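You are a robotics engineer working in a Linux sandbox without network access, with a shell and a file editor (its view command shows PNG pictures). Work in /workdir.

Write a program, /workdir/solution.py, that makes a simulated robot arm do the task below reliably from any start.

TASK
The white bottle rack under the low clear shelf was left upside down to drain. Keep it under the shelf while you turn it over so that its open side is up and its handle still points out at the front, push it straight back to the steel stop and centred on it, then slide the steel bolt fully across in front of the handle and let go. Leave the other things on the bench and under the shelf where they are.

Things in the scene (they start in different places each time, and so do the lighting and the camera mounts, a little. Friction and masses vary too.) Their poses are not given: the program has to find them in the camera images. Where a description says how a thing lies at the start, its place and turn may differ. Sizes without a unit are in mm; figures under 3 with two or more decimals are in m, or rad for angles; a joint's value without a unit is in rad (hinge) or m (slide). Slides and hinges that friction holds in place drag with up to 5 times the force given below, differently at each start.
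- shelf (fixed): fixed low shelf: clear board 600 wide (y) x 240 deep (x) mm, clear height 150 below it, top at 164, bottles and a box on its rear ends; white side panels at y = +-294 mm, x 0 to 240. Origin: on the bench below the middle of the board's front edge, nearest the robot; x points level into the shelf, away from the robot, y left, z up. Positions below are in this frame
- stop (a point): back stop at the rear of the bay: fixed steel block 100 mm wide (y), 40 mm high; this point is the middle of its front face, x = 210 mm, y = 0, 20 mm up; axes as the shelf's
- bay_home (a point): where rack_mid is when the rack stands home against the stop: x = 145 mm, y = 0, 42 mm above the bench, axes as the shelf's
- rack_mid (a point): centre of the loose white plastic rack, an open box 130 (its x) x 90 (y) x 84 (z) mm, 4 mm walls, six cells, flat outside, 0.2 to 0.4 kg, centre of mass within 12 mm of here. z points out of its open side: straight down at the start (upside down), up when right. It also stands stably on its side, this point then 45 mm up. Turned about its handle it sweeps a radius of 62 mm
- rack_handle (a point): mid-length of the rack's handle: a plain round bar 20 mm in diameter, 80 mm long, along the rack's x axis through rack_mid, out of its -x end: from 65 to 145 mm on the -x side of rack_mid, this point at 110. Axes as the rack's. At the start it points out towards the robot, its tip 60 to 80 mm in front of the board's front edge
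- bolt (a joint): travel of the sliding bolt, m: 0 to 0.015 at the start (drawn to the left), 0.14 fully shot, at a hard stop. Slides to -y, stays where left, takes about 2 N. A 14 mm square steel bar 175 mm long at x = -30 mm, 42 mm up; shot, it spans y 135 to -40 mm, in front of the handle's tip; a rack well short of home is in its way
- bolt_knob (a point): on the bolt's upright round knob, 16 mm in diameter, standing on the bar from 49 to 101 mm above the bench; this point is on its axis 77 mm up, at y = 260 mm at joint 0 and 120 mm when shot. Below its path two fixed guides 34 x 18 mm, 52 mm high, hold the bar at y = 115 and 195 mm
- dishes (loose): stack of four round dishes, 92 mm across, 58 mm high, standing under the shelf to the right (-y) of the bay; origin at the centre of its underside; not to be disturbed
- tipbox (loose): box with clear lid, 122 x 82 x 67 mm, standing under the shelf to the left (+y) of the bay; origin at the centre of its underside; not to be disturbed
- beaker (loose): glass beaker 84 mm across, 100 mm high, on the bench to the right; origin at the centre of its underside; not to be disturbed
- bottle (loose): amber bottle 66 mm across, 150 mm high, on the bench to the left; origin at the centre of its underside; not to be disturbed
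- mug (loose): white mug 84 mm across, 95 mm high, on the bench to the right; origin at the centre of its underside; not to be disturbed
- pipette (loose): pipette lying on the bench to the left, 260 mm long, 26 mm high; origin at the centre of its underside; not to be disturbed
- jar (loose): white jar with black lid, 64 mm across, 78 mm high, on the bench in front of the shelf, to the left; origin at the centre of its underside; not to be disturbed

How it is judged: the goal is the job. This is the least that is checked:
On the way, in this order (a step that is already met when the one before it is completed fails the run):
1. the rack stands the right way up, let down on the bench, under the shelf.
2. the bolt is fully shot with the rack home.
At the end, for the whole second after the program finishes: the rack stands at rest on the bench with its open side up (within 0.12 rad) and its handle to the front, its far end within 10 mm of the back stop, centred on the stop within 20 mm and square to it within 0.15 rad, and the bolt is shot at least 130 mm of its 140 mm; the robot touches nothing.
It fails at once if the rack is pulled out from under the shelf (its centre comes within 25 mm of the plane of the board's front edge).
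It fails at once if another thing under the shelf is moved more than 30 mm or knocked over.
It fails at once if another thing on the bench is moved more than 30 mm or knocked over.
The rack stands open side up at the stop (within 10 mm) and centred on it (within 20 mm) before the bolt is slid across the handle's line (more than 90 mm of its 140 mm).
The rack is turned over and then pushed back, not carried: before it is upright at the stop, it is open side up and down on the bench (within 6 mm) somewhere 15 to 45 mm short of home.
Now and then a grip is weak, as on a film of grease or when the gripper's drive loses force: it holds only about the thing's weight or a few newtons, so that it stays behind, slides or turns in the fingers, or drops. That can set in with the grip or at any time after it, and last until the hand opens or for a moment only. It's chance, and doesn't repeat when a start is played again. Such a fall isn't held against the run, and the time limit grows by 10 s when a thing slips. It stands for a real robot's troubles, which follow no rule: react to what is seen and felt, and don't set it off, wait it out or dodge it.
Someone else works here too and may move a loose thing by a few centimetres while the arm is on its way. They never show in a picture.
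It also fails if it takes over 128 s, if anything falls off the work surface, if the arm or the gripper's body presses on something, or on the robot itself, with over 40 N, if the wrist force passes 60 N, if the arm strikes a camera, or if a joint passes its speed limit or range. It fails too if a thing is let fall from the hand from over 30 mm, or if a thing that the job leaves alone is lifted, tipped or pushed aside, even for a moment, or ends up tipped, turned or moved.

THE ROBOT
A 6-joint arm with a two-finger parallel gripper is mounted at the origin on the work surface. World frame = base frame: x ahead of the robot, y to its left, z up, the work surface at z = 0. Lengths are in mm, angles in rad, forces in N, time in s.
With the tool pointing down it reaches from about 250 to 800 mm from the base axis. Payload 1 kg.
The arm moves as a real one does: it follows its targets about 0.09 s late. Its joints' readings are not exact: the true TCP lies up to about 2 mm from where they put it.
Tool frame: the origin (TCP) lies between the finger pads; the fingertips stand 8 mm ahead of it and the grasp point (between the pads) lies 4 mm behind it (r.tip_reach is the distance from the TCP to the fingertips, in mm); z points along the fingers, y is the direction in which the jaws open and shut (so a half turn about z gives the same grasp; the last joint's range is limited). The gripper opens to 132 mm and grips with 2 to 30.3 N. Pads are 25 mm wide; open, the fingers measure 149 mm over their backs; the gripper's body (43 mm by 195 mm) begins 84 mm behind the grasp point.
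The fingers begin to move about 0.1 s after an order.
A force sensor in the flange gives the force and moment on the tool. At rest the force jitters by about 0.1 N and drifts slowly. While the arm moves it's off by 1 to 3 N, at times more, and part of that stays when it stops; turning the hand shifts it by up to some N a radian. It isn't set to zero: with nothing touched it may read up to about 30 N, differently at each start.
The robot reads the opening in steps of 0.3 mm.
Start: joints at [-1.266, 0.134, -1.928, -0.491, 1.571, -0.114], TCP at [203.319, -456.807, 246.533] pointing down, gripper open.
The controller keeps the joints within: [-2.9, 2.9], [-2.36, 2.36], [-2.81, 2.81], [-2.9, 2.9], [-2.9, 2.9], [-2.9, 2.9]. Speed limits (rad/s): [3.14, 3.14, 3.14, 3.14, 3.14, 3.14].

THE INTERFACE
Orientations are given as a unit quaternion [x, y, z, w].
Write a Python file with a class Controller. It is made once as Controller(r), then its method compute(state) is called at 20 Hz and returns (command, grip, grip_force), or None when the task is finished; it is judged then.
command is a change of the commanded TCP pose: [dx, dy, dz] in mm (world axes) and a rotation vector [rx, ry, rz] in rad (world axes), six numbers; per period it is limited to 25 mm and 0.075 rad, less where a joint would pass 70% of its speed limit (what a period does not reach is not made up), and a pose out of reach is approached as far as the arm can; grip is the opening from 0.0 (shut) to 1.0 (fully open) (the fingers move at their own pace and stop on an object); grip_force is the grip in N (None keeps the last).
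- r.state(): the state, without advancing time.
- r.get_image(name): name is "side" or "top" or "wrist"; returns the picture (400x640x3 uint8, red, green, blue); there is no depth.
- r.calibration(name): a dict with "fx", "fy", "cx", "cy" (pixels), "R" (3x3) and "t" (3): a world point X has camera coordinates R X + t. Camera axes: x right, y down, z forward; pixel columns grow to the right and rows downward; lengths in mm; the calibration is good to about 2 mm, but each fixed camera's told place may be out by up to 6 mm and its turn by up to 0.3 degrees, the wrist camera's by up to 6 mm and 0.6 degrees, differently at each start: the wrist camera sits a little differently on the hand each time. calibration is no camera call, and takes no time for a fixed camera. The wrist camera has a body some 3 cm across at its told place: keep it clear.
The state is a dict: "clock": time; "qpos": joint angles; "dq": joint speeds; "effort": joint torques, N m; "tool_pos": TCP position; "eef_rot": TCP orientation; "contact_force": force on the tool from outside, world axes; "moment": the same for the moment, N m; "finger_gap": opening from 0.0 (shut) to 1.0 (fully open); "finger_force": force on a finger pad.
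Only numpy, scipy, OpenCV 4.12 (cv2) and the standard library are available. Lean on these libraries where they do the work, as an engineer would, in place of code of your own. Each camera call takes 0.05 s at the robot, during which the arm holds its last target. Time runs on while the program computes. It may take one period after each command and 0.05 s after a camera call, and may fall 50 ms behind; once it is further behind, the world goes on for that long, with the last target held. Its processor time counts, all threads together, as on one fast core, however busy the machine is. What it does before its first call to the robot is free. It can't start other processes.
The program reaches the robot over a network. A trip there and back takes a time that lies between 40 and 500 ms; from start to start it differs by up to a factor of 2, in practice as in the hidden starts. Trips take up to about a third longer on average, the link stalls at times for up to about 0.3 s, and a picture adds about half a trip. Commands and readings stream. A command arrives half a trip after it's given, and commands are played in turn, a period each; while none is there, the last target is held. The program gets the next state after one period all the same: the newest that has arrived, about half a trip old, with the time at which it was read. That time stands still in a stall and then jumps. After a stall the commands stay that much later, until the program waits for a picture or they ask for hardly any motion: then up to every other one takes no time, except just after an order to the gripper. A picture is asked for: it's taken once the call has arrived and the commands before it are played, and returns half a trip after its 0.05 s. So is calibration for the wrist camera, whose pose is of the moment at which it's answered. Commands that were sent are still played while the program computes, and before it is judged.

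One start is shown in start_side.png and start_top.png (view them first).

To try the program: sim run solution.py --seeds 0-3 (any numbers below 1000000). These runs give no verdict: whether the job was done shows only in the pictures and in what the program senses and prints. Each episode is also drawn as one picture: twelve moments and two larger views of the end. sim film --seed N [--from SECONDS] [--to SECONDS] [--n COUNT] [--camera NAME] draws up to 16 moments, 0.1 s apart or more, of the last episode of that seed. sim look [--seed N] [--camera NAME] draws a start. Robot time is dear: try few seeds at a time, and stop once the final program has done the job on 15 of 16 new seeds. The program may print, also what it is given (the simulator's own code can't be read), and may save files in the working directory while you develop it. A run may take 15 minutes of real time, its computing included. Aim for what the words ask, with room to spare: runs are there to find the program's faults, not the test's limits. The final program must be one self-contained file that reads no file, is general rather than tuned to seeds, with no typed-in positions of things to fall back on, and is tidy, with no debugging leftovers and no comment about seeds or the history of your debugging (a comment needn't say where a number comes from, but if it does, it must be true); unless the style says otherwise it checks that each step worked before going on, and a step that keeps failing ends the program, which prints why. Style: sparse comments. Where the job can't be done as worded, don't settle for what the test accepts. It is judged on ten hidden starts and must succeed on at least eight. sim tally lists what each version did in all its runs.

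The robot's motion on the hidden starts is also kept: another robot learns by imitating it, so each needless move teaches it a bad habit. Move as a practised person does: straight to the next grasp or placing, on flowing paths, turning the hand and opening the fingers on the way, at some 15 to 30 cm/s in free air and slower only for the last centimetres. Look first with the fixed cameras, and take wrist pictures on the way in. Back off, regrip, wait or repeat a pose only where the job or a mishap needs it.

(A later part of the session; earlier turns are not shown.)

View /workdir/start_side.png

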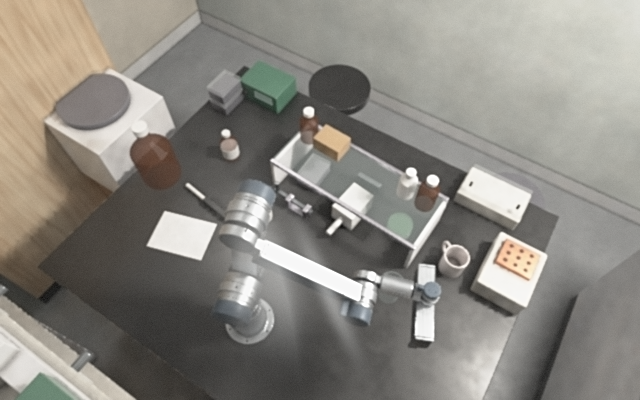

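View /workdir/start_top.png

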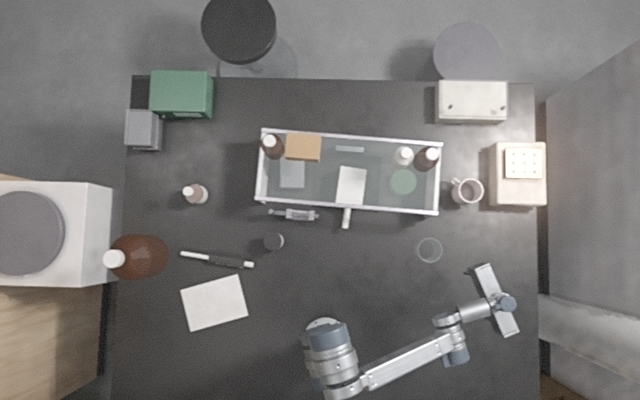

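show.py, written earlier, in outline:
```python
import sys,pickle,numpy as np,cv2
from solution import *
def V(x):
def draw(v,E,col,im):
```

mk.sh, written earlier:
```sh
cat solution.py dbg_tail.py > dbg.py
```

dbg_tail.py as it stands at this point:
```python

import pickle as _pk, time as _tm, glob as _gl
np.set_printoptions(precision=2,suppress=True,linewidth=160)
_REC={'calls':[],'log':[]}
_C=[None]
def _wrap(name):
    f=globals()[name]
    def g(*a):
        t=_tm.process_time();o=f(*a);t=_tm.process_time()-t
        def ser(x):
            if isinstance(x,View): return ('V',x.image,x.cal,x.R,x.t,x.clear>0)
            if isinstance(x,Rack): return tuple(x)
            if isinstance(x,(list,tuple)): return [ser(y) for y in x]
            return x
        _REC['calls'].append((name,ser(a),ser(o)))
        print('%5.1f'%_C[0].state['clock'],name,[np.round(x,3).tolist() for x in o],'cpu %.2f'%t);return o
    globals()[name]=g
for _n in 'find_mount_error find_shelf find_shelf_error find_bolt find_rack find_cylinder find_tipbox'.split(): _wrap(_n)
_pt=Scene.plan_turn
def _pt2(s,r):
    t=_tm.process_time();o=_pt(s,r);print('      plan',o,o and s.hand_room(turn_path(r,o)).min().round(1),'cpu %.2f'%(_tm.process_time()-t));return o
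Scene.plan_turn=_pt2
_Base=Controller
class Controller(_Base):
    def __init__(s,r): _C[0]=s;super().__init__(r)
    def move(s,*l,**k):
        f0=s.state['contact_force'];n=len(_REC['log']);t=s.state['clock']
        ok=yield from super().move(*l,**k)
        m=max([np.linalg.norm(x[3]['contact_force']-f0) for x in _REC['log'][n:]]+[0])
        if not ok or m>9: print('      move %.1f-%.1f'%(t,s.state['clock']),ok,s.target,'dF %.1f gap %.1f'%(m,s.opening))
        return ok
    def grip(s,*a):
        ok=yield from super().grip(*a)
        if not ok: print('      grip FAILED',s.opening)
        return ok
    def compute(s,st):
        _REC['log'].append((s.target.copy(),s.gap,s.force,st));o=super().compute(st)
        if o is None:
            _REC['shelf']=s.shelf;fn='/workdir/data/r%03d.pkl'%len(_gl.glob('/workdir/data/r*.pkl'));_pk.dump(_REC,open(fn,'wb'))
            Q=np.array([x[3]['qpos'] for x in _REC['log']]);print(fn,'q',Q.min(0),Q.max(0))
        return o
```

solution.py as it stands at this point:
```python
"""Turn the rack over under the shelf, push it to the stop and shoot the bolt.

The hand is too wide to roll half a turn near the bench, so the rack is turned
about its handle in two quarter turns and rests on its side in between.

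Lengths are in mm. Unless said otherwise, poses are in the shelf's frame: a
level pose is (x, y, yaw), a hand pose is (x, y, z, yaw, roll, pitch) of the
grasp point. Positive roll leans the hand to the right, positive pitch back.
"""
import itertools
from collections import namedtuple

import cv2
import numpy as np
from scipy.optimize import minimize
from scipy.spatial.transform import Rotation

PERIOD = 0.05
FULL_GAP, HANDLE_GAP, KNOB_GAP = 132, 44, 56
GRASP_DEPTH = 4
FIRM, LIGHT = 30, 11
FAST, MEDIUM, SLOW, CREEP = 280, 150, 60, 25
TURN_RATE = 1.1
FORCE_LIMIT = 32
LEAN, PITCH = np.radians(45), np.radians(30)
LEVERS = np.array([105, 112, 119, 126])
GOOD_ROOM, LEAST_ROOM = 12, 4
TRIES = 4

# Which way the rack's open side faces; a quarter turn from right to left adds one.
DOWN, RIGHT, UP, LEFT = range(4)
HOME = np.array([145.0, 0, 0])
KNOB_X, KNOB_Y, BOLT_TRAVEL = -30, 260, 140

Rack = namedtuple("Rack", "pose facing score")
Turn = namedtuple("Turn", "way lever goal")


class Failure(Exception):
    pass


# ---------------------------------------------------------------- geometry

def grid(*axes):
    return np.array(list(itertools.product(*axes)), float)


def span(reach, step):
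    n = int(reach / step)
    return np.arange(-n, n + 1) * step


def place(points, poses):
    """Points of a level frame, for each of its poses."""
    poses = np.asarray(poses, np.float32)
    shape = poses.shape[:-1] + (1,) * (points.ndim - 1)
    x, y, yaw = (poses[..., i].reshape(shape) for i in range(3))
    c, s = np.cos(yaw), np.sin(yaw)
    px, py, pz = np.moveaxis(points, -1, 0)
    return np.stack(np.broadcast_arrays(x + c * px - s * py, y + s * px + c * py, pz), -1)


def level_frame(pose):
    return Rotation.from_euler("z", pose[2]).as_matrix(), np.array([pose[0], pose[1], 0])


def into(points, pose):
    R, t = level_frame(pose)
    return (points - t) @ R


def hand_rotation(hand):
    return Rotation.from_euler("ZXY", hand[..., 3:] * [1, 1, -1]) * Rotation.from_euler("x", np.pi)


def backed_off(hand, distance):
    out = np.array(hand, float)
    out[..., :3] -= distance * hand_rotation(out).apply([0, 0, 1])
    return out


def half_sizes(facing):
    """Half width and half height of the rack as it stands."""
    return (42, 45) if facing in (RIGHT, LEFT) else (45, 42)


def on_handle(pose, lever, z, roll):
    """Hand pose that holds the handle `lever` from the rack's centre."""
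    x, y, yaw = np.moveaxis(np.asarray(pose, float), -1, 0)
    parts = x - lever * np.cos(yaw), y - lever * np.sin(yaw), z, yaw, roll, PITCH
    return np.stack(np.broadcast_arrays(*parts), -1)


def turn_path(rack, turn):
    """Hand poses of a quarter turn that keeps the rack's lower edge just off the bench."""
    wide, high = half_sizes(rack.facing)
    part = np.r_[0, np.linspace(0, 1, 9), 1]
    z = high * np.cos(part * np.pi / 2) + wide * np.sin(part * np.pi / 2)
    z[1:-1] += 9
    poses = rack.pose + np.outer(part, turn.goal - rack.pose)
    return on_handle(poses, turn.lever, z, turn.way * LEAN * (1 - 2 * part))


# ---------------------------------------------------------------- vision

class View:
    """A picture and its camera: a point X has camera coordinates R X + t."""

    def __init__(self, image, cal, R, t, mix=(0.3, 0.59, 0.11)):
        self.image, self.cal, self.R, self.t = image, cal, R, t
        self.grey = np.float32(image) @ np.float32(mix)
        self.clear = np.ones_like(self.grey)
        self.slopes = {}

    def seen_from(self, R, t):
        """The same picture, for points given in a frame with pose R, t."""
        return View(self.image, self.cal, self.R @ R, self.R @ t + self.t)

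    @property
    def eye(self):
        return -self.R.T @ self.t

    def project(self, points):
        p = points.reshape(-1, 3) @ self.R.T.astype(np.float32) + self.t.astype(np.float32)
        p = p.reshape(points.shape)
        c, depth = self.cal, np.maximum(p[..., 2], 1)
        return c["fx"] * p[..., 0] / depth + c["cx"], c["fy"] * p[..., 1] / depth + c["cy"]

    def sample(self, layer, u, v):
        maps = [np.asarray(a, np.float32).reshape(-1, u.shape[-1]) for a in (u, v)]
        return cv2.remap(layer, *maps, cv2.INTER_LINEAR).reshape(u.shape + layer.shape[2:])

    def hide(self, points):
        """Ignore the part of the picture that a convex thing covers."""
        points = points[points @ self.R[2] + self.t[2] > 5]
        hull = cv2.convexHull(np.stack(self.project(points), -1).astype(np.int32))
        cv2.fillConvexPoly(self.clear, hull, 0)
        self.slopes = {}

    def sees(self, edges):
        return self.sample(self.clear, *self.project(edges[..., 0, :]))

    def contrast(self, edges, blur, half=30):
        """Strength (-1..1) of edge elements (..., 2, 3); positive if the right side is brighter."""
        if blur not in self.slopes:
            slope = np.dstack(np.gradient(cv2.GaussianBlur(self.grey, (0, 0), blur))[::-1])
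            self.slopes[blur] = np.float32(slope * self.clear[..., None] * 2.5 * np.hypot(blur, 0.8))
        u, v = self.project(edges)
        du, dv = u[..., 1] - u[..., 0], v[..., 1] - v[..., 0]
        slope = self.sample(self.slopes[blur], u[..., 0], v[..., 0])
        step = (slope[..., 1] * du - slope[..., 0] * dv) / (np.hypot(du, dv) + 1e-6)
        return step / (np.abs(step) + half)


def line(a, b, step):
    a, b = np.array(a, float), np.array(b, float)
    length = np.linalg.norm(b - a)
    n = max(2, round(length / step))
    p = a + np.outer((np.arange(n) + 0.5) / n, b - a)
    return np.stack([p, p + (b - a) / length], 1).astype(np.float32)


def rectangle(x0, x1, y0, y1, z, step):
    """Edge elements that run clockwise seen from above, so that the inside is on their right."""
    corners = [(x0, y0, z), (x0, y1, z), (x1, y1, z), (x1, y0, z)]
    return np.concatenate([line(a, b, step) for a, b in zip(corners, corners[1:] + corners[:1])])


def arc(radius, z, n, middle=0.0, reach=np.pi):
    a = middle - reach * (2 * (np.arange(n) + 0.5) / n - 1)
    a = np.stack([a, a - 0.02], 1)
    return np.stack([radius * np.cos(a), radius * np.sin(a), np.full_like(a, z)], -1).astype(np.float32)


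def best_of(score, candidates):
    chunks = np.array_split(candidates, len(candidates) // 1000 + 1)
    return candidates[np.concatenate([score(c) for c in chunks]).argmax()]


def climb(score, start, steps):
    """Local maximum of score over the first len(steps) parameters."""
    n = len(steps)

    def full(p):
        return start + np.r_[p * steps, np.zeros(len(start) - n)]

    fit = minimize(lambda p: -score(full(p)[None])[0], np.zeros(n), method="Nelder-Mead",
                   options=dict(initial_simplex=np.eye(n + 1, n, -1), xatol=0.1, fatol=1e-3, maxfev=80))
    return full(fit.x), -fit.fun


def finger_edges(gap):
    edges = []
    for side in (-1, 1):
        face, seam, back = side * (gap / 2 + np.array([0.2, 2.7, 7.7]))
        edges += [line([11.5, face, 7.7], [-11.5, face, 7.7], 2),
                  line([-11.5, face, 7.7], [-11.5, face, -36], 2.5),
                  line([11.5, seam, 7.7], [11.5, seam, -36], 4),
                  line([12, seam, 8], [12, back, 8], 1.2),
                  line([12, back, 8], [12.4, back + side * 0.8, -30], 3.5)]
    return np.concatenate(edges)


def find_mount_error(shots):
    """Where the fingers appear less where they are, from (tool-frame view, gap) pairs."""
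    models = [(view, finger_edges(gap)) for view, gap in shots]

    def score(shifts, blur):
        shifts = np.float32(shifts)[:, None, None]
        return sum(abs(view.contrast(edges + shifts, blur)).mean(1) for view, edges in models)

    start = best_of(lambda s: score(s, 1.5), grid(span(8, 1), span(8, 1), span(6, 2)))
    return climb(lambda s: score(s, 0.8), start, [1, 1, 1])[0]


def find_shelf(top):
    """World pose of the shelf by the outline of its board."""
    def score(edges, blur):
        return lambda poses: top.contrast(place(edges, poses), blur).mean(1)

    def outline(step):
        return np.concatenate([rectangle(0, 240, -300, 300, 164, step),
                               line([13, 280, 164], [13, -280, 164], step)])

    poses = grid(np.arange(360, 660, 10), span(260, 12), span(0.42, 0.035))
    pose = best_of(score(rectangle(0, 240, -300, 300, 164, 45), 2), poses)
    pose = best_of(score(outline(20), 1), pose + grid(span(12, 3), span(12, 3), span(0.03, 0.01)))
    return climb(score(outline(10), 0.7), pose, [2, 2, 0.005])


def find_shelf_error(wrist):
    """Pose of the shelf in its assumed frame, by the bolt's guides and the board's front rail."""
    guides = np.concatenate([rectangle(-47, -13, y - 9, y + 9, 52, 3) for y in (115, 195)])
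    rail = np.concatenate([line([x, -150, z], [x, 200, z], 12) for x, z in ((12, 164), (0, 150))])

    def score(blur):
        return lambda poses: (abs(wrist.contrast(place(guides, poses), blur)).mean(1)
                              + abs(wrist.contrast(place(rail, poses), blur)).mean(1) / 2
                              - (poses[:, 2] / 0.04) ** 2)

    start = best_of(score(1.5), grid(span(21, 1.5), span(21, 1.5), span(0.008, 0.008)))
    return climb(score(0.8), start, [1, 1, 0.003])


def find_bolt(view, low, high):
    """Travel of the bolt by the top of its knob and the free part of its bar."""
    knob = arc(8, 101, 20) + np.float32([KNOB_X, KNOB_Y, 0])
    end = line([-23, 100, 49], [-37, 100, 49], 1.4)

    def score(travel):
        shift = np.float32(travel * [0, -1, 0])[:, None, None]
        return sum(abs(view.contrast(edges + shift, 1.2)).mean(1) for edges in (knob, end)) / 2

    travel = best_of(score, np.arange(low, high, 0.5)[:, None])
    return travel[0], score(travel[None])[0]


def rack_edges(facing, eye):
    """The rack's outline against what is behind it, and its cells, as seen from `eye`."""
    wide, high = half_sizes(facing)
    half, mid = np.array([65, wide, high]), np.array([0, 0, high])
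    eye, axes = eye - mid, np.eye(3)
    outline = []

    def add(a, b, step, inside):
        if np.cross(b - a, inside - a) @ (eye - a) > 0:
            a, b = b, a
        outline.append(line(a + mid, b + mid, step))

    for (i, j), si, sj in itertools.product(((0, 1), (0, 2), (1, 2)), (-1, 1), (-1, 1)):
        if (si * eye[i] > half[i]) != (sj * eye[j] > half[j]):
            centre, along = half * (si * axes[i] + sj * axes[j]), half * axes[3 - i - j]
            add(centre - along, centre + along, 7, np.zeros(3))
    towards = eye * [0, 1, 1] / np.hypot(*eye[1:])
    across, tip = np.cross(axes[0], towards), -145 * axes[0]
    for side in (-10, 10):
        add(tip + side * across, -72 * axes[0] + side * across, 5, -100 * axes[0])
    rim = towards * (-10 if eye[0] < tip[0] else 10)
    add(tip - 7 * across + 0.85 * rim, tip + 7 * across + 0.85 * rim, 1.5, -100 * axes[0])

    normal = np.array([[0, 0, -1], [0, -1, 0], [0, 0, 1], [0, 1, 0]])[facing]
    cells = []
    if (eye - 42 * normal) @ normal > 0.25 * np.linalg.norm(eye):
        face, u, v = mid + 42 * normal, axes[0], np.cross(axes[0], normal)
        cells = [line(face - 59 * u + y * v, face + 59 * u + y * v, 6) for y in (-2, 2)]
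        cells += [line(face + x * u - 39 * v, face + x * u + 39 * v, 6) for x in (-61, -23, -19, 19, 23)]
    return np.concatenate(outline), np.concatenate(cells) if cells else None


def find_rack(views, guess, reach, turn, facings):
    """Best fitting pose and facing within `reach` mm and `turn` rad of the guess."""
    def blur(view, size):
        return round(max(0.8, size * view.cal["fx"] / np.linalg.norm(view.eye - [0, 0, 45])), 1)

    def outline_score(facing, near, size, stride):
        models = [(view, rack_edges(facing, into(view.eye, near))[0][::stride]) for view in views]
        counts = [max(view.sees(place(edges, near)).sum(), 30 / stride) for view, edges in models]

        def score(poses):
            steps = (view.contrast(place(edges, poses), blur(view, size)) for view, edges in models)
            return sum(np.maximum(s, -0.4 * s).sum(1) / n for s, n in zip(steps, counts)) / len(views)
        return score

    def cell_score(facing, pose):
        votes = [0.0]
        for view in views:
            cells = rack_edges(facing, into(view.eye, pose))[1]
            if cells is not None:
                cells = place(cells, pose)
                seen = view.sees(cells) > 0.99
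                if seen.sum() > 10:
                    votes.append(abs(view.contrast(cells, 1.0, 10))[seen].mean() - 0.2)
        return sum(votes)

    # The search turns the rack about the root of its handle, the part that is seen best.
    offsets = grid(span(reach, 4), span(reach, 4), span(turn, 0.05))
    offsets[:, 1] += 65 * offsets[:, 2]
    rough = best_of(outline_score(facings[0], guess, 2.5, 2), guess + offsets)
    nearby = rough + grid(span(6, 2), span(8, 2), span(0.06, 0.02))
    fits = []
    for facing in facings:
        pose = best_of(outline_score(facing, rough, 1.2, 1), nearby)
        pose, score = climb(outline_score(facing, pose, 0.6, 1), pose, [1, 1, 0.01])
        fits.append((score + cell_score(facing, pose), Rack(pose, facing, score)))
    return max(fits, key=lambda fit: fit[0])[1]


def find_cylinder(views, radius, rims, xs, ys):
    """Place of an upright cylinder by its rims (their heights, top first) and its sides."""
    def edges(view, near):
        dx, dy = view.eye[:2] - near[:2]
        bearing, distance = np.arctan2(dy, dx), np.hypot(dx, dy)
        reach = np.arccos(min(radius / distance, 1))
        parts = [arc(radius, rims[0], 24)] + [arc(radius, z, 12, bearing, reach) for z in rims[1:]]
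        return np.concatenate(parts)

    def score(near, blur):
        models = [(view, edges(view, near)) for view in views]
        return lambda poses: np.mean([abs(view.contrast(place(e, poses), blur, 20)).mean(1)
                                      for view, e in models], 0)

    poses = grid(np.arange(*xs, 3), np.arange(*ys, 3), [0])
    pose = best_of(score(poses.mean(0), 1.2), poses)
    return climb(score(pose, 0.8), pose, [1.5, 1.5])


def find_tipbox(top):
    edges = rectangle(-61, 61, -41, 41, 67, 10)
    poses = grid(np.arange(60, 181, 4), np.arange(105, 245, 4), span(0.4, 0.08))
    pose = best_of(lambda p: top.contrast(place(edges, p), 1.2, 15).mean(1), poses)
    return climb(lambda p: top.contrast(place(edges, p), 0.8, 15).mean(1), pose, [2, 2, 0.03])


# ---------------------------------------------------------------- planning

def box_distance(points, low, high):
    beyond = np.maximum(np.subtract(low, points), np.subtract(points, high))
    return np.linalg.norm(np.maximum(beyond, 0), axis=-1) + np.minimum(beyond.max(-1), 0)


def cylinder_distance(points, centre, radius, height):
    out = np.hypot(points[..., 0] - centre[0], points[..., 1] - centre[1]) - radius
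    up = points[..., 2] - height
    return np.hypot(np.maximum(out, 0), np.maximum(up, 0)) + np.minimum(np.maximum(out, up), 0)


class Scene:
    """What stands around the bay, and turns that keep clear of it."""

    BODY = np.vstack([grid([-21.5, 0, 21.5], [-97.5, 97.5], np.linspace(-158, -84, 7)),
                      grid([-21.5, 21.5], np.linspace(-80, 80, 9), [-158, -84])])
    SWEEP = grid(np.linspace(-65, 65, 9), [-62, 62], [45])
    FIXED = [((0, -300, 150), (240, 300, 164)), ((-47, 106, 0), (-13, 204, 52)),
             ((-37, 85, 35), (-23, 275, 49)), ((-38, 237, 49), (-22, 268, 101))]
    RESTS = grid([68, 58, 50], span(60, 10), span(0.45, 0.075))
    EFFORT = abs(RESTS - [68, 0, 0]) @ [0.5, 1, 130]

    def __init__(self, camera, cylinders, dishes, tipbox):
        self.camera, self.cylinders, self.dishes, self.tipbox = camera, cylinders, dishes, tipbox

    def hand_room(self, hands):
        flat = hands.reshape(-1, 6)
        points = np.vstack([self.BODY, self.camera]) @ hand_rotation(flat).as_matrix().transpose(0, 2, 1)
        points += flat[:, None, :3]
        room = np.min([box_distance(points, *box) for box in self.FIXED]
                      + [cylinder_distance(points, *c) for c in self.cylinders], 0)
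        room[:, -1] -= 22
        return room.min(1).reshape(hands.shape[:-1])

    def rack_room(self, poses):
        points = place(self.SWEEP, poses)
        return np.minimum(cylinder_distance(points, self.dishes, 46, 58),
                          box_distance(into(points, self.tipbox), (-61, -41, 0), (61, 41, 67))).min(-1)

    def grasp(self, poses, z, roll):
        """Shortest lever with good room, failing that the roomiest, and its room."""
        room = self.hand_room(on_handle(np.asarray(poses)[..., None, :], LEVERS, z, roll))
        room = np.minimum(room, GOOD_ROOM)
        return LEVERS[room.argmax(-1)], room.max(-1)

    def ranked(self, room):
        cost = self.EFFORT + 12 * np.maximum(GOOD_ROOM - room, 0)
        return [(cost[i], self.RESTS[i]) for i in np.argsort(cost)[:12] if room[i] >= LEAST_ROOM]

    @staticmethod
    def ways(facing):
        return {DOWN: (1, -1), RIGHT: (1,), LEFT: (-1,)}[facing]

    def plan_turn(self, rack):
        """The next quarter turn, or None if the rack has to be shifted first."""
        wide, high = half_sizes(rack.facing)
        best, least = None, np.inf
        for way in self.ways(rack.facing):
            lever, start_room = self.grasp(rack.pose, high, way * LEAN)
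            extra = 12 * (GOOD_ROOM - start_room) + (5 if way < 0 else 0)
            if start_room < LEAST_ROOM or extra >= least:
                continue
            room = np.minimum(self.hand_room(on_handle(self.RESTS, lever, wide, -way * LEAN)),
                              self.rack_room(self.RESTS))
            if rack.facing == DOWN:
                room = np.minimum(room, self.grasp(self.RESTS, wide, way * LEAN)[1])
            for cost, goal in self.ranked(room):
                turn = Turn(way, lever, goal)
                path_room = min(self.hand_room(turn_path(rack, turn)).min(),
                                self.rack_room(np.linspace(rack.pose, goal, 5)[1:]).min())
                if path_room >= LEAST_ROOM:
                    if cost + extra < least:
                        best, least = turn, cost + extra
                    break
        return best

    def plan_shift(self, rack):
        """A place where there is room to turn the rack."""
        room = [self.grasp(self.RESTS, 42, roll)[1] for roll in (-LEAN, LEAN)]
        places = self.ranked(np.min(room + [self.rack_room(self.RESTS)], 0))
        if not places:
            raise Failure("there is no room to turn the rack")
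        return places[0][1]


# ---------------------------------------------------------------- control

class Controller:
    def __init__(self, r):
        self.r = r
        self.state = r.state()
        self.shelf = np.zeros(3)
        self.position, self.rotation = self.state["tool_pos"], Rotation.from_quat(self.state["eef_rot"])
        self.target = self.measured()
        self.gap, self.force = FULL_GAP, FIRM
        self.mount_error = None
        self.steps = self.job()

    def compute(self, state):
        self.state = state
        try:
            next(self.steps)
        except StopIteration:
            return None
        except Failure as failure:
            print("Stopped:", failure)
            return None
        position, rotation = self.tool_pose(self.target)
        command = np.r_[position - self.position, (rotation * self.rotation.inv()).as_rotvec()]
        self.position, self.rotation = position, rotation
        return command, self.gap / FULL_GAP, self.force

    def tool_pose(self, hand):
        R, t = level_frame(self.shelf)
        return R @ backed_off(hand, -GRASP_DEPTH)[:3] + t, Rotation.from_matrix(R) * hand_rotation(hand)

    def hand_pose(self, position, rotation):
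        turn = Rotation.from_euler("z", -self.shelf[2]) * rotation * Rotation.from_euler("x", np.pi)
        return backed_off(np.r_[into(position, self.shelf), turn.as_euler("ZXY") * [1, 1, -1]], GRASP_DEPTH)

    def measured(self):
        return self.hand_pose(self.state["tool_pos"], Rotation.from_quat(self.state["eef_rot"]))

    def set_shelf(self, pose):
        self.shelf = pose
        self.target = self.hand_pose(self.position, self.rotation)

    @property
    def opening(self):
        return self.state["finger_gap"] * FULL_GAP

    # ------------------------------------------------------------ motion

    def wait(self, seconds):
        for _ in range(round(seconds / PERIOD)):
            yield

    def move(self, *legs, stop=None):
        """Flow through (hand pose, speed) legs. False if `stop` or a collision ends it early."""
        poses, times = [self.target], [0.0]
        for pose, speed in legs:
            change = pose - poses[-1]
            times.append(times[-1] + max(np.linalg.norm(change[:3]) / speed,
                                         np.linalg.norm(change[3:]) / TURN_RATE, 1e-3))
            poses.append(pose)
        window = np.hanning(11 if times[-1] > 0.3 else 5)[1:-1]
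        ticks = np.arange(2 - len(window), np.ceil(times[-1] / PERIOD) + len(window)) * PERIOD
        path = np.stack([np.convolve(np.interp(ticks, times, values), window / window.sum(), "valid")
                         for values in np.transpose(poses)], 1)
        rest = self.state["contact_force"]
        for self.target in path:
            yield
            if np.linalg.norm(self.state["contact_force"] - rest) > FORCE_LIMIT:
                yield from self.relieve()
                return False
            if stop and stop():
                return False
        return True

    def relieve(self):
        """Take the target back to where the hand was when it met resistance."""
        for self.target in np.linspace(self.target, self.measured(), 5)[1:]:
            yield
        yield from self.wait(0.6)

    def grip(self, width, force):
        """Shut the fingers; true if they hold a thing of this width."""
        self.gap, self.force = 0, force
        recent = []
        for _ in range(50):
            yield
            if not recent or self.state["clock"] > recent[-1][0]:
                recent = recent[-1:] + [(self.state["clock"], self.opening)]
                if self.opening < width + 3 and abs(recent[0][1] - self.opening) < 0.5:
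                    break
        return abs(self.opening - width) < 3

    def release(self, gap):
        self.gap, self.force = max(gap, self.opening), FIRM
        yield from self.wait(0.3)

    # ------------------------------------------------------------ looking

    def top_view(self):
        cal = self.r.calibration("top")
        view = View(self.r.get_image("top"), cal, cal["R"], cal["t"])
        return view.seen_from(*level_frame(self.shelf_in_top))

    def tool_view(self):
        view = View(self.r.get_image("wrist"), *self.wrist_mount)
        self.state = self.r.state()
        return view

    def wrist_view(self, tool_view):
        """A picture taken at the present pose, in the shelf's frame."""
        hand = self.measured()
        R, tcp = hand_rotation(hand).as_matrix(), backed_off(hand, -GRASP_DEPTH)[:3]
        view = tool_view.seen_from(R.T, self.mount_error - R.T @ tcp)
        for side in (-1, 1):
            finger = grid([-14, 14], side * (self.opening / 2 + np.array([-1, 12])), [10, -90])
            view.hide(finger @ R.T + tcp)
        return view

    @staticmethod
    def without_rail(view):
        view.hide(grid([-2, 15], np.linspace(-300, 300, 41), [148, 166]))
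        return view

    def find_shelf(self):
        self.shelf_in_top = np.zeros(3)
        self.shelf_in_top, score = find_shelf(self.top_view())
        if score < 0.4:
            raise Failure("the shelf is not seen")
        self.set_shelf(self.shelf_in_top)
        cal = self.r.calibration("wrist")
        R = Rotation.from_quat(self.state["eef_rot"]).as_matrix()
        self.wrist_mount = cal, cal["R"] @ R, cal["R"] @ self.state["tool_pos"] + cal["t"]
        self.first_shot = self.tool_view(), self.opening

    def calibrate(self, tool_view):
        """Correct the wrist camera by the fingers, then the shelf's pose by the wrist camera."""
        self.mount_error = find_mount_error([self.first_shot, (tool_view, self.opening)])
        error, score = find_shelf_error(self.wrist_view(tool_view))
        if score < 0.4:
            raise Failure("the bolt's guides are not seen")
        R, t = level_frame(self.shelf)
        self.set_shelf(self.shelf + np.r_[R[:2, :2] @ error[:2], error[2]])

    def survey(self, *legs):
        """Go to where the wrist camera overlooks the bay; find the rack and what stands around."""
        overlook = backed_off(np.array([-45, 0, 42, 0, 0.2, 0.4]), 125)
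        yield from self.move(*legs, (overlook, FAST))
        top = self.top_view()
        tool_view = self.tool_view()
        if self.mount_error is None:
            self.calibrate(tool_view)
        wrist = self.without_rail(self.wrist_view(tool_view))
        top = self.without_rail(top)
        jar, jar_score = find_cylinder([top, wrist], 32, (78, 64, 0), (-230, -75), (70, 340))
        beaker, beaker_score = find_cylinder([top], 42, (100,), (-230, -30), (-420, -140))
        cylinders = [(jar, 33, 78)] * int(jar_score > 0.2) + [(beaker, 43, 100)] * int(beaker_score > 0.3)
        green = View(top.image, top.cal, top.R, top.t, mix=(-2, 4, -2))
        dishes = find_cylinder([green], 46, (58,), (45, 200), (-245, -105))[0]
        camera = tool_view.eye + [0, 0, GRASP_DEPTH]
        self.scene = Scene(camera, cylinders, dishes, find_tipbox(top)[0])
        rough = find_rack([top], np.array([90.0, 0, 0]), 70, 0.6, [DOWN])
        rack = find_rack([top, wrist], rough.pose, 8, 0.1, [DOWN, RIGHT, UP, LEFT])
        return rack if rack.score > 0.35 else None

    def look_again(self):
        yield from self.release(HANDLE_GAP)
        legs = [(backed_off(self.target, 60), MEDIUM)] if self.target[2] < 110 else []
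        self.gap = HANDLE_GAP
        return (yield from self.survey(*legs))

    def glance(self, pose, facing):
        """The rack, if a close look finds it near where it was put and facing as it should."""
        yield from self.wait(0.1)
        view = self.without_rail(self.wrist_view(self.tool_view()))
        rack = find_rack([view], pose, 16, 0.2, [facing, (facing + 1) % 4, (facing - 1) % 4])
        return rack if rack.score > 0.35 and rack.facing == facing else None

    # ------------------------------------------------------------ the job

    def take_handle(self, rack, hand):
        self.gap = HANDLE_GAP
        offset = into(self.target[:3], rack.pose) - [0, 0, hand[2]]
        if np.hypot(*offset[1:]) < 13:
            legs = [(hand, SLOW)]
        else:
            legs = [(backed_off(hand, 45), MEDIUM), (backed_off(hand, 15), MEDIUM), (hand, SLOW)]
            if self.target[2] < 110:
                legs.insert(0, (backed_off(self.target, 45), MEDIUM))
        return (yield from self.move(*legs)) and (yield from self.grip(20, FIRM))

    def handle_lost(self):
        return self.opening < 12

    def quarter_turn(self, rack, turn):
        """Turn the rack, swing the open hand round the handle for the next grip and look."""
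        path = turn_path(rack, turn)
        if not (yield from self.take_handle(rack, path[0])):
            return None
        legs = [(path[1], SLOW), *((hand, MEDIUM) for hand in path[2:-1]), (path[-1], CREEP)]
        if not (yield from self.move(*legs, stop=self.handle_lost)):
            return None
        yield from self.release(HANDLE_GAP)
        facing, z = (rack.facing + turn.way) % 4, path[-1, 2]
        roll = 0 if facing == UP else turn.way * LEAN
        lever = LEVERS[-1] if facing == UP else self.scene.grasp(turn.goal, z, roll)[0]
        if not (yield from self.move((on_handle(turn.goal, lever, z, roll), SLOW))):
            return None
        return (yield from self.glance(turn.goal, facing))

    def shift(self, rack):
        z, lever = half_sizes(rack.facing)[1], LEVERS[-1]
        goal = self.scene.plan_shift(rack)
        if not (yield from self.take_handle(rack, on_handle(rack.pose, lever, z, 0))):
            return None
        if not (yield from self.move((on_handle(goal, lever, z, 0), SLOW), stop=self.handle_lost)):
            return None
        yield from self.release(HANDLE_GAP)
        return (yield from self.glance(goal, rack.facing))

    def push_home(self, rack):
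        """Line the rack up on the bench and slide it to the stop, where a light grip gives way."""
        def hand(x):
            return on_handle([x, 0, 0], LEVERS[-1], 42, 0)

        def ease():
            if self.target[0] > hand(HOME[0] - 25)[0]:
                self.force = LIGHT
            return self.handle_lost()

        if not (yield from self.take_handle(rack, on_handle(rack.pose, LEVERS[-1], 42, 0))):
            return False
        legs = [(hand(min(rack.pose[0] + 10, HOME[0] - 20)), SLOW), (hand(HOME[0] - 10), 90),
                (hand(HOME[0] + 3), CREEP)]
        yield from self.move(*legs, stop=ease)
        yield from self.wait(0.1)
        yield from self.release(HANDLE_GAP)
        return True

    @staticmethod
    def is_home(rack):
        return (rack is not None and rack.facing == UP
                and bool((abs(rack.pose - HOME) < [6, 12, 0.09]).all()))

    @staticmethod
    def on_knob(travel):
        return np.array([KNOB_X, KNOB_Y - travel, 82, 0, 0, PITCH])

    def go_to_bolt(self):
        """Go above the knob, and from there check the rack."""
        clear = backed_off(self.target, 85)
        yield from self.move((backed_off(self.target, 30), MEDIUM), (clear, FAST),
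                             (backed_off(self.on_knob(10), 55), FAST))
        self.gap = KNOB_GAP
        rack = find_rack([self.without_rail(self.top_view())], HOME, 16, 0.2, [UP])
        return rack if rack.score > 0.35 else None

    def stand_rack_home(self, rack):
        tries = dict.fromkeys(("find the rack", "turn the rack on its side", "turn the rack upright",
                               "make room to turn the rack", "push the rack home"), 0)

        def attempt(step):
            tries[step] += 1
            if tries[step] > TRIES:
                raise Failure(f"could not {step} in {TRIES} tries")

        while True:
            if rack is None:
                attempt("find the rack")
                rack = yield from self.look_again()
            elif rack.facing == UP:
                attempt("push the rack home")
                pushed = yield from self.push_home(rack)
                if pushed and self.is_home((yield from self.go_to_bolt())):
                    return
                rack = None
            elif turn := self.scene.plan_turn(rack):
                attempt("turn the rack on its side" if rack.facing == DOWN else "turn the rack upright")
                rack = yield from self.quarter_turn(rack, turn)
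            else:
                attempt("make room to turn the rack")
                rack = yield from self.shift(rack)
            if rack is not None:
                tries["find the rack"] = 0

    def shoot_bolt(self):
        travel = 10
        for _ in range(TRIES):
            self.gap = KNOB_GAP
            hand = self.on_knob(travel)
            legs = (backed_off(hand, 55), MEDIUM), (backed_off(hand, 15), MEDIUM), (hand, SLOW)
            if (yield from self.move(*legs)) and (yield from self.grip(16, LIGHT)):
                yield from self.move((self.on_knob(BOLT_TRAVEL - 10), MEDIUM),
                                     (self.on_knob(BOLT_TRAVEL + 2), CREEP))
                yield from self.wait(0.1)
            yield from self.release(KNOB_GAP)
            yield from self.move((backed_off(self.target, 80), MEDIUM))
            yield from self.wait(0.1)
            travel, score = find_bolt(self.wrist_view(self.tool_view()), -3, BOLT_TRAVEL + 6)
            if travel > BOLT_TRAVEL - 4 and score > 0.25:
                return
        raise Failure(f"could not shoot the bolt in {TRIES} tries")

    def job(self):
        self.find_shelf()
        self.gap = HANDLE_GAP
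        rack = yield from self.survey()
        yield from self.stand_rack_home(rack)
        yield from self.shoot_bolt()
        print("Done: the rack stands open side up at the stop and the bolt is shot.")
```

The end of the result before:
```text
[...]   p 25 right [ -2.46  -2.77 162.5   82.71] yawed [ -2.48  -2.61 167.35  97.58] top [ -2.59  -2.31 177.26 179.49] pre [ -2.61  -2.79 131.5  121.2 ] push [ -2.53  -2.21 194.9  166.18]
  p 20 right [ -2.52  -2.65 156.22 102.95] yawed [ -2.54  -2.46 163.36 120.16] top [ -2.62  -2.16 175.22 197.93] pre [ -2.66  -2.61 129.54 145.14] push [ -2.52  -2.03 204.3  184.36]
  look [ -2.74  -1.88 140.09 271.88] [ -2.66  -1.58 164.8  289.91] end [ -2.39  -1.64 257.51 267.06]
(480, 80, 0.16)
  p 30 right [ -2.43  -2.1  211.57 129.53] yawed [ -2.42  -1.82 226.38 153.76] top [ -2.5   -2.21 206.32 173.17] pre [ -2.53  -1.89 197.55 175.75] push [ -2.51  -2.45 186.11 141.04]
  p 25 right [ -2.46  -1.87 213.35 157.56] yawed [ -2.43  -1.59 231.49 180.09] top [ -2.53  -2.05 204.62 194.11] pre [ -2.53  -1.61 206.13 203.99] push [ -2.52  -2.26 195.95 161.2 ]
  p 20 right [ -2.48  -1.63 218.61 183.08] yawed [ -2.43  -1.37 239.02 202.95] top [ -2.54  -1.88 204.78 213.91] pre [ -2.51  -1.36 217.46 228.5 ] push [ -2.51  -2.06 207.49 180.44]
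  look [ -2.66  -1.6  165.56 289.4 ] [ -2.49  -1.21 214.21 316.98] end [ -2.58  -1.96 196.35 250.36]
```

```bash
cd /workdir; cp solution.py v1.py; python3 - <<'E'
import re
s=open('solution.py').read()
def sub(a,b):
    global s
    assert s.count(a)==1,(s.count(a),a);s=s.replace(a,b)
def between(a,b,new):
    global s
    i=s.index(a);j=s.index(b,i);s=s[:i]+new+s[j:]
sub('''about its handle in two quarter turns and rests on its side in between.
''','''about its handle in two quarter turns and rests on its side in between. Each
time it is rolled just past its balance point, stood on its edge and guided down
between loose fingers; so the hand never leans far over the things on the left.
''')
sub("FULL_GAP, HANDLE_GAP, KNOB_GAP = 132, 44, 56","FULL_GAP, HANDLE_GAP, LOOSE_GAP, KNOB_GAP = 132, 44, 21.5, 56")
sub("FIRM, LIGHT = 30, 11","FIRM, LIGHT = 30, 10")
between("LEAN, PITCH =","GOOD_ROOM,",'''LEAN, ROLLED = np.radians(45), np.radians(62)
''')
sub('''Rack = namedtuple("Rack", "pose facing score")
Turn = namedtuple("Turn", "way lever goal")
''','''# A hold on the handle is (distance from the rack's centre, pitch); the best come first.
HOLDS = np.array(list(itertools.product((105, 112, 119, 126, 130), np.radians([30, 26, 22, 18]))))
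PUSH_HOLD = np.array([126, np.radians(30)])

Rack = namedtuple("Rack", "pose facing score")
Turn = namedtuple("Turn", "way hold goal")
''')
between("def on_handle(","# ---------------------------------------------------------------- vision",'''def on_handle(pose, hold, z, roll):
    x, y, yaw = np.moveaxis(np.asarray(pose, float), -1, 0)
    lever, pitch = np.moveaxis(hold, -1, 0)
    parts = x - lever * np.cos(yaw), y - lever * np.sin(yaw), z, yaw, roll, pitch
    return np.stack(np.broadcast_arrays(*parts), -1)


def tipping(rack, turn, angles):
    """Poses and heights of the rack as it tips over one edge to come to rest at the goal."""
    wide, high = half_sizes(rack.facing)
    short = high * (1 - np.sin(angles)) + wide * np.cos(angles)
    sideways = turn.way * np.array([np.sin(turn.goal[2]), -np.cos(turn.goal[2]), 0])
    return turn.goal + np.outer(short, sideways), high * np.cos(angles) + wide * np.sin(angles)


def turn_path(rack, turn):
    """Hand poses of a quarter turn: rolling the held rack onto its edge, and letting it down."""
    part = np.r_[0, np.linspace(0, 1, 7), 1]
    poses, z = tipping(rack, turn, part * ROLLED)
    z[1:-1] += np.linspace(8, 4, 7)
    rolls = turn.way * (LEAN - part * ROLLED)
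    rolling = on_handle(rack.pose + np.outer(part, poses[-1] - rack.pose), turn.hold, z, rolls)
    poses, z = tipping(rack, turn, np.linspace(ROLLED, np.pi / 2, 4))
    return rolling, on_handle(poses, turn.hold, z, np.linspace(rolls[-1], 0, 4))[1:]


def arm_room(tcp, axis):
    """Room (mm) of the wrist above the bench and of joints 3 and 4 to their limits, in the world."""
    upper, fore = 362.9, 331.3
    wrist = tcp - 207.6 * axis
    turn = np.arctan2(wrist[:, 1], wrist[:, 0]) - np.arcsin(56.8 / np.hypot(wrist[:, 0], wrist[:, 1]))
    out = np.stack([np.cos(turn), np.sin(turn)], 1)
    link = np.arctan2(-axis[:, 2], (axis[:, :2] * out).sum(1))
    r, z = (wrist[:, :2] * out).sum(1) - 156.2 * np.sin(link), wrist[:, 2] - 156.2 * np.cos(link)
    elbow = np.arccos((r ** 2 + (z - 250.8) ** 2 - upper ** 2 - fore ** 2).clip(-2 * upper * fore) / (2 * upper * fore))
    shoulder = np.arctan2(r, z - 250.8) - np.arctan2(fore * np.sin(elbow), upper + fore * np.cos(elbow))
    return np.min([z - 55, (2.81 - elbow) * 130, (2.9 - abs(link - shoulder - elbow)) * 130], 0)


''')
sub('''        face, u, v = mid + 42 * normal, axes[0], np.cross(axes[0], normal)
        cells = [line(face - 59 * u + y * v, face + 59 * u + y * v, 6) for y in (-2, 2)]
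        cells += [line(face + x * u - 39 * v, face + x * u + 39 * v, 6) for x in (-61, -23, -19, 19, 23)]
''','''        face, u, v = mid + DIV * normal, axes[0], np.cross(axes[0], normal)
        cells = [line(face - 52 * u + y * v, face + 59 * u + y * v, 6) for y in (-1.5, 1.5)]
        cells += [line(face + x * u - 32 * v, face + x * u + 32 * v, 6) for x in (-22, -19, 19, 22)]
''')
sub("TRIES = 4","TRIES = 4\nDIV = 30")
between("    RESTS = grid(","# ---------------------------------------------------------------- control",'''    RESTS = grid([68, 58], span(40, 10), span(0.2, 0.1))
    EFFORT = abs(RESTS - [68, 0, 0]) @ [0.5, 1, 130]

    def __init__(self, shelf, camera, cylinders, dishes, tipbox):
        self.shelf, self.camera = shelf, camera
        self.cylinders, self.dishes, self.tipbox = cylinders, dishes, tipbox

    def hand_room(self, hands):
        flat = hands.reshape(-1, 6)
        axes = hand_rotation(flat).as_matrix().transpose(0, 2, 1)
        points = np.vstack([self.BODY, self.camera]) @ axes + flat[:, None, :3]
        room = np.min([box_distance(points, *box) for box in self.FIXED]
                      + [cylinder_distance(points, *c) for c in self.cylinders], 0)
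        room[:, -1] -= CAMERA_RADIUS
        R, t = level_frame(self.shelf)
        arm = arm_room((flat[:, :3] + GRASP_DEPTH * axes[:, 2]) @ R.T + t, axes[:, 2] @ R.T)
        return np.minimum(room.min(1), arm).reshape(hands.shape[:-1])

    def rack_room(self, poses):
        points = place(self.SWEEP, poses)
        return np.minimum(cylinder_distance(points, self.dishes, 46, 58),
                          box_distance(into(points, self.tipbox), (-61, -41, 0), (61, 41, 67))).min(-1)

    def best_hold(self, pose, z, roll):
        """The first hold with good room, failing that the roomiest, and its room."""
        hands = on_handle(pose, HOLDS, z, roll)
        room = self.hand_room(np.stack([hands, backed_off(hands, APPROACH)])).min(0).clip(max=GOOD_ROOM)
        return HOLDS[room.argmax()], room.max()

    def plan_turn(self, rack):
        """The next quarter turn, or None if the rack has to be shifted first."""
        wide, high = half_sizes(rack.facing)
        best, least = None, np.inf
        for way in {DOWN: (1, -1), RIGHT: (1,), LEFT: (-1,)}[rack.facing]:
            hold, start_room = self.best_hold(rack.pose, high, way * LEAN)
            for i in np.argsort(self.EFFORT) if start_room >= LEAST_ROOM else ():
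                effort = self.EFFORT[i] + (40 if way < 0 else 0)
                if effort + CRAMP * (GOOD_ROOM - start_room) >= least:
                    break
                turn = Turn(way, hold, self.RESTS[i])
                on_edge = tipping(rack, turn, np.array([ROLLED]))[0][0]
                room = min(start_room, self.hand_room(np.vstack(turn_path(rack, turn))).min(),
                           self.rack_room(np.array([on_edge, turn.goal])).min())
                if rack.facing == DOWN:
                    room = min(room, self.best_hold(turn.goal, wide, way * LEAN)[1])
                cost = effort + CRAMP * (GOOD_ROOM - room)
                if room >= LEAST_ROOM and cost < least:
                    best, least = turn, cost
        return best

    def plan_shift(self, rack):
        """A place from which the rack can be turned."""
        lean = -LEAN if rack.facing == LEFT else LEAN
        room = [min(self.best_hold(pose, 42, lean)[1], self.rack_room(pose)) for pose in self.RESTS]
        best = np.argmin(self.EFFORT - CRAMP * np.array(room))
        if room[best] < LEAST_ROOM:
            raise Failure("there is no room to turn the rack")
        return self.RESTS[best]


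''')
sub("GOOD_ROOM, LEAST_ROOM = 12, 4","GOOD_ROOM, LEAST_ROOM, CRAMP = 12, 4, 8\nCAMERA_RADIUS, APPROACH = 20, 42")
sub("Scene(camera,","Scene(self.shelf, camera,")
sub("np.array([-45, 0, 42, 0, 0.2, 0.4]), 125","np.array([-55, 0, 42, 0, 0.3, 0.25]), 115")
sub("(-230, -75), (70, 340)","(-230, -75), (20, 300)")
sub("(-230, -30), (-420, -140)","(-230, -50), (-350, -140)")
sub('''        self.gap, self.force = max(gap, self.opening), FIRM
        yield from self.wait(0.3)''','''        self.gap = max(gap, self.opening)
        yield from self.wait(0.25)''')
sub("[(backed_off(hand, 45), MEDIUM), (backed_off(hand, 15), MEDIUM), (hand, SLOW)]","[(backed_off(hand, APPROACH), MEDIUM), (backed_off(hand, 15), MEDIUM), (hand, SLOW)]")
sub("(backed_off(self.target, 45), MEDIUM))","(backed_off(self.target, APPROACH), MEDIUM))")
between("    def quarter_turn(","    @staticmethod\n    def is_home",'''    def quarter_turn(self, rack, turn):
        """Turn the rack, swing the open hand round the handle for the next grip and look."""
        rolling, lowering = turn_path(rack, turn)
        if not (yield from self.take_handle(rack, rolling[0])):
            return None
        legs = [(rolling[1], SLOW), *((hand, MEDIUM) for hand in rolling[2:-1]), (rolling[-1], SLOW)]
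        if not (yield from self.move(*legs, stop=self.handle_lost)):
            return None
        facing, z = (rack.facing + turn.way) % 4, lowering[-1, 2]
        roll = 0 if facing == UP else turn.way * LEAN
        hold = PUSH_HOLD if facing == UP else self.scene.best_hold(turn.goal, z, roll)[0]
        self.gap = LOOSE_GAP
        if not (yield from self.move(*((hand, 50) for hand in lowering))):
            return None
        self.gap = HANDLE_GAP
        if not (yield from self.move((on_handle(turn.goal, hold, z, roll), SLOW))):
            return None
        return (yield from self.glance(turn.goal, facing))

    def shift(self, rack):
        z = half_sizes(rack.facing)[1]
        goal = self.scene.plan_shift(rack)
        if not (yield from self.take_handle(rack, on_handle(rack.pose, PUSH_HOLD, z, 0))):
            return None
        if not (yield from self.move((on_handle(goal, PUSH_HOLD, z + 2, 0), SLOW), stop=self.handle_lost)):
            return None
        yield from self.release(HANDLE_GAP)
        return (yield from self.glance(goal, rack.facing))

    def push_home(self, rack):
        """Line the rack up on the bench and slide it to the stop, where a light grip gives way."""
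        def hand(x):
            # A little high, or the arm's sag would wedge the rack against the bench.
            return on_handle([x, 0, 0], PUSH_HOLD, 44, 0)

        def ease():
            if self.target[0] > hand(lined_up)[0]:
                self.force = LIGHT
            return self.handle_lost()

        lined_up = min(rack.pose[0] + 10, HOME[0] - 12)
        if not (yield from self.take_handle(rack, on_handle(rack.pose, PUSH_HOLD, 42, 0))):
            return None
        legs = (hand(lined_up), SLOW), (hand(HOME[0] - 6), 90), (hand(HOME[0] + 4), CREEP)
        yield from self.move(*legs, stop=ease)
        yield from self.release(HANDLE_GAP)
        return (yield from self.glance(HOME, UP))

''')
between("    @staticmethod\n    def is_home","    def job(",'''    @staticmethod
    def is_home(rack, slack):
        return (rack is not None and rack.facing == UP and rack.pose[0] > HOME[0] - slack
                and abs(rack.pose[1]) < 12 and abs(rack.pose[2]) < 0.09)

    def stand_rack_home(self, rack):
        while not self.is_home(rack, 4):
            if rack is None:
                self.attempt("find the rack")
                rack = yield from self.look_again()
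                if rack is not None:
                    del self.tries["find the rack"]
            elif rack.facing == UP:
                self.attempt("push the rack home")
                rack = yield from self.push_home(rack)
            elif turn := self.scene.plan_turn(rack):
                self.attempt("turn the rack on its side" if rack.facing == DOWN else "turn the rack upright")
                rack = yield from self.quarter_turn(rack, turn)
            else:
                self.attempt("make room to turn the rack")
                rack = yield from self.shift(rack)

    def attempt(self, step):
        self.tries[step] += 1
        if self.tries[step] > TRIES:
            raise Failure(f"could not {step} in {TRIES} tries")

    def shoot_bolt(self):
        """True once the bolt is seen shot; False if the rack is no longer home."""
        def knob(travel):
            return np.array([KNOB_X, KNOB_Y - travel, 82, 0, 0, 0.3])

        travel = 10
        legs = [(backed_off(self.target, 30), MEDIUM), (backed_off(self.target, 85), FAST)]
        while True:
            self.attempt("shoot the bolt")
            hand = knob(travel)
            legs += [(backed_off(hand, 55), FAST), (backed_off(hand, 15), MEDIUM), (hand, SLOW)]
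            self.gap = KNOB_GAP
            if (yield from self.move(*legs)):
                self.gap, self.force = 0, LIGHT
                yield from self.wait(0.1)
                rack = find_rack([self.without_rail(self.top_view())], HOME, 16, 0.2, [UP])
                if rack.score < RACK_SEEN or not self.is_home(rack, 7):
                    return False
                if (yield from self.grip(16, LIGHT)):
                    yield from self.move((knob(BOLT_TRAVEL - 6), MEDIUM), (knob(BOLT_TRAVEL + 7), CREEP))
                    yield from self.wait(0.1)
                    yield from self.move((self.target + [0, 5, 0, 0, 0, 0], SLOW))
            yield from self.release(KNOB_GAP)
            yield from self.move((backed_off(self.target, 80), MEDIUM))
            yield from self.wait(0.1)
            travel, score = find_bolt(self.wrist_view(self.tool_view()), -3, BOLT_TRAVEL + 6)
            if travel > BOLT_TRAVEL - 4 and score > 0.25:
                return True
            legs = []

''')
sub('''        yield from self.shoot_bolt()
''','''        while not (yield from self.shoot_bolt()):
            yield from self.stand_rack_home(None)
''')
s=s.replace("rack.score > 0.35","rack.score > RACK_SEEN");sub("TRIES = 4","RACK_SEEN = 0.35\nTRIES = 4")
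sub("import namedtuple","import Counter, namedtuple")
sub("        self.mount_error = None\n","        self.mount_error = None\n        self.tries = Counter()\n")
open('solution.py','w').write(s)
E
sed -i 's/s.hand_room(turn_path(r,o))/s.hand_room(np.vstack(turn_path(r,o)))/' dbg_tail.py
cat > t6.py <<'E'
from show import *
import solution
for n in(0,1):
  R=pickle.load(open('data/r%03d.pkl'%n,'rb'))
  for name,a,o in R['calls']:
    if name=='find_rack' and len(a[0])==1 and a[0][0][2]['fx']<400:
      v=V(a[0][0]);pose=np.array(o[0]);out=[]
      for solution.DIV in range(24,38):
        c=place(rack_edges(o[1],into(v.eye,pose))[1],pose);out.append(abs(v.contrast(c,1.,10))[v.sees(c)>.99].mean())
      print(np.round(out,2))
E
python3 t6.py; sh mk.sh; sim run dbg.py --seeds 118,0
```

```text
[0.2  0.25 0.31 0.26 0.34 0.33 0.41 0.54 0.4  0.37 0.31 0.28 0.28 0.25]
[0.35 0.3  0.41 0.51 0.63 0.59 0.56 0.48 0.56 0.56 0.51 0.39 0.4  0.37]
[0.34 0.38 0.41 0.41 0.47 0.47 0.53 0.56 0.52 0.47 0.36 0.34 0.31 0.3 ]
[0.37 0.33 0.44 0.65 0.7  0.63 0.56 0.55 0.58 0.56 0.5  0.35 0.35 0.33]
seed 118: ran (41.28 s, 0.98 s of it while the program computed)
  peaks (forces smoothed over 0.04 s; joint_speed as a share of its limit): {'wrist_N': 48.26, 'joint_speed': 0.67}
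  printed:
      0.0 find_shelf [[442.812, 180.34, -0.084], 0.692] cpu 0.09
      4.7 find_mount_error [1.33, -3.011, 1.846] cpu 0.06
      4.7 find_shelf_error [[1.585, -1.816, -0.002], 0.973] cpu 0.04
      4.7 find_cylinder [[-163.752, 121.571, 0.0], 0.369] cpu 0.05
      4.7 find_cylinder [[-196.769, -133.566, 0.0], 0.364] cpu 0.01
      4.7 find_cylinder [[121.6, -184.739, 0.0], 0.531] cpu 0.02
      4.7 find_tipbox [[134.535, 196.448, 0.14], 0.519] cpu 0.03
      4.7 find_rack [[71.566, -26.563, 0.114], 0, 0.751] cpu 0.15
      4.7 find_rack [[74.198, -26.043, 0.096], 2, 0.763] cpu 0.09
          move 7.2-9.3 True [23.    0.   44.    0.    0.    0.52] dF 16.5 gap 19.7
     10.2 find_rack [[141.77, -0.5, 0.003], 3, 0.438] cpu 0.07
     12.8 find_cylinder [[-95.294, 41.027, 0.0], 0.414] cpu 0.05
     12.8 find_cylinder [[-191.627, -135.015, 0.0], 0.352] cpu 0.01
     12.8 find_cylinder [[122.332, -185.287, 0.0], 0.538] cpu 0.02
     12.8 find_tipbox [[134.371, 196.476, 0.139], 0.514] cpu 0.03
     12.8 find_rack [[146.628, -1.814, -0.003], 0, 0.721] cpu 0.15
     12.8 find_rack [[144.328, -1.958, -0.002], 0, 0.707] cpu 0.09
          plan None None cpu 0.00
     18.1 find_rack [[69.14, -0.617, -0.0], 0, 0.714] cpu 0.05
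          plan Turn(way=1, hold=array([112.  ,   0.45]), goal=array([68.,  0.,  0.])) 12.7 cpu 0.00
     24.5 find_rack [[64.659, -8.531, -0.102], 1, 0.559] cpu 0.04
          plan Turn(way=1, hold=array([119.  ,   0.31]), goal=array([68.,  0.,  0.])) 11.1 cpu 0.00
     29.2 find_rack [[65.035, -12.826, -0.117], 2, 0.74] cpu 0.04
          move 30.1-32.2 False [-9.23  0.44 43.9   0.   -0.    0.53] dF 33.4 gap 19.7
     33.0 find_rack [[141.244, -1.774, -0.011], 2, 0.534] cpu 0.05
     35.3 find_rack [[156.836, -1.495, -0.03], 2, 0.538] cpu 0.02
          move 36.0-37.8 True [-30.  113.   82.    0.    0.    0.3] dF 13.6 gap 15.7
          move 38.3-39.2 True [-53.64 118.   158.43   0.     0.     0.3 ] dF 21.5 gap 56.1
     39.8 find_bolt [137.5, 0.5170000195503235] cpu 0.00
    Done: the rack stands open side up at the stop and the bolt is shot.
    /workdir/data/r003.pkl q [-1.27 -0.38 -2.75 -2.76  1.1  -0.2 ] [ 0.77  1.26 -1.85 -0.49  2.2   0.83]
seed 0: ran (18.93 s, 0.86 s of it while the program computed)
  peaks (forces smoothed over 0.04 s; joint_speed as a share of its limit): {'wrist_N': 9.42, 'joint_speed': 0.62}
  printed:
      0.0 find_shelf [[476.941, 45.084, -0.146], 0.745] cpu 0.09
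      4.8 find_mount_error [-2.213, 1.147, -1.151] cpu 0.06
      4.8 find_shelf_error [[-5.167, 1.688, 0.007], 0.968] cpu 0.03
      4.8 find_cylinder [[-167.041, 214.062, 0.0], 0.494] cpu 0.04
      4.8 find_cylinder [[-117.592, -146.067, 0.0], 0.389] cpu 0.01
      4.8 find_cylinder [[126.564, -180.924, 0.0], 0.524] cpu 0.02
      4.8 find_tipbox [[142.131, 189.937, 0.015], 0.481] cpu 0.03
      4.8 find_rack [[80.319, 25.867, 0.047], 0, 0.795] cpu 0.15
      4.8 find_rack [[79.234, 24.998, 0.058], 0, 0.741] cpu 0.09
          plan Turn(way=-1, hold=array([112.  ,   0.45]), goal=array([68.,  0.,  0.])) 8.8 cpu 0.00
          move 9.4-10.4 True [-44.     0.    45.     0.     0.     0.45] dF 12.3 gap 21.6
     12.3 find_rack [[65.261, 6.234, 0.062], 3, 0.553] cpu 0.05
          plan Turn(way=-1, hold=array([105.  ,   0.52]), goal=array([68., 10.,  0.])) 19.3 cpu 0.01
          move 13.3-14.3 False [-37.73  25.37  66.14   0.02   0.     0.52] dF 5.6 gap 4.7
     17.0 find_cylinder [[-166.391, 214.367, 0.0], 0.491] cpu 0.05
     17.0 find_cylinder [[-126.477, -141.277, 0.0], 0.38] cpu 0.01
     17.0 find_cylinder [[126.756, -180.957, 0.0], 0.526] cpu 0.02
     17.0 find_tipbox [[142.152, 190.101, 0.014], 0.486] cpu 0.03
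     17.0 find_rack [[69.63, 10.522, 0.097], 0, 0.768] cpu 0.16
     17.0 find_rack [[67.339, 8.95, 0.103], 1, 0.724] cpu 0.08
          plan None None cpu 0.00
    Stopped: there is no room to turn the rack
    /workdir/data/r002.pkl q [-1.27 -0.18 -2.65 -2.32  0.69 -0.22] [ 0.43  1.01 -1.93 -0.49  1.89  0.28]
seed 0 drawn, picture: /workdir/pics/film_15_0.png
seed 118 drawn, picture: /workdir/pics/film_15_118.png
2 run
```

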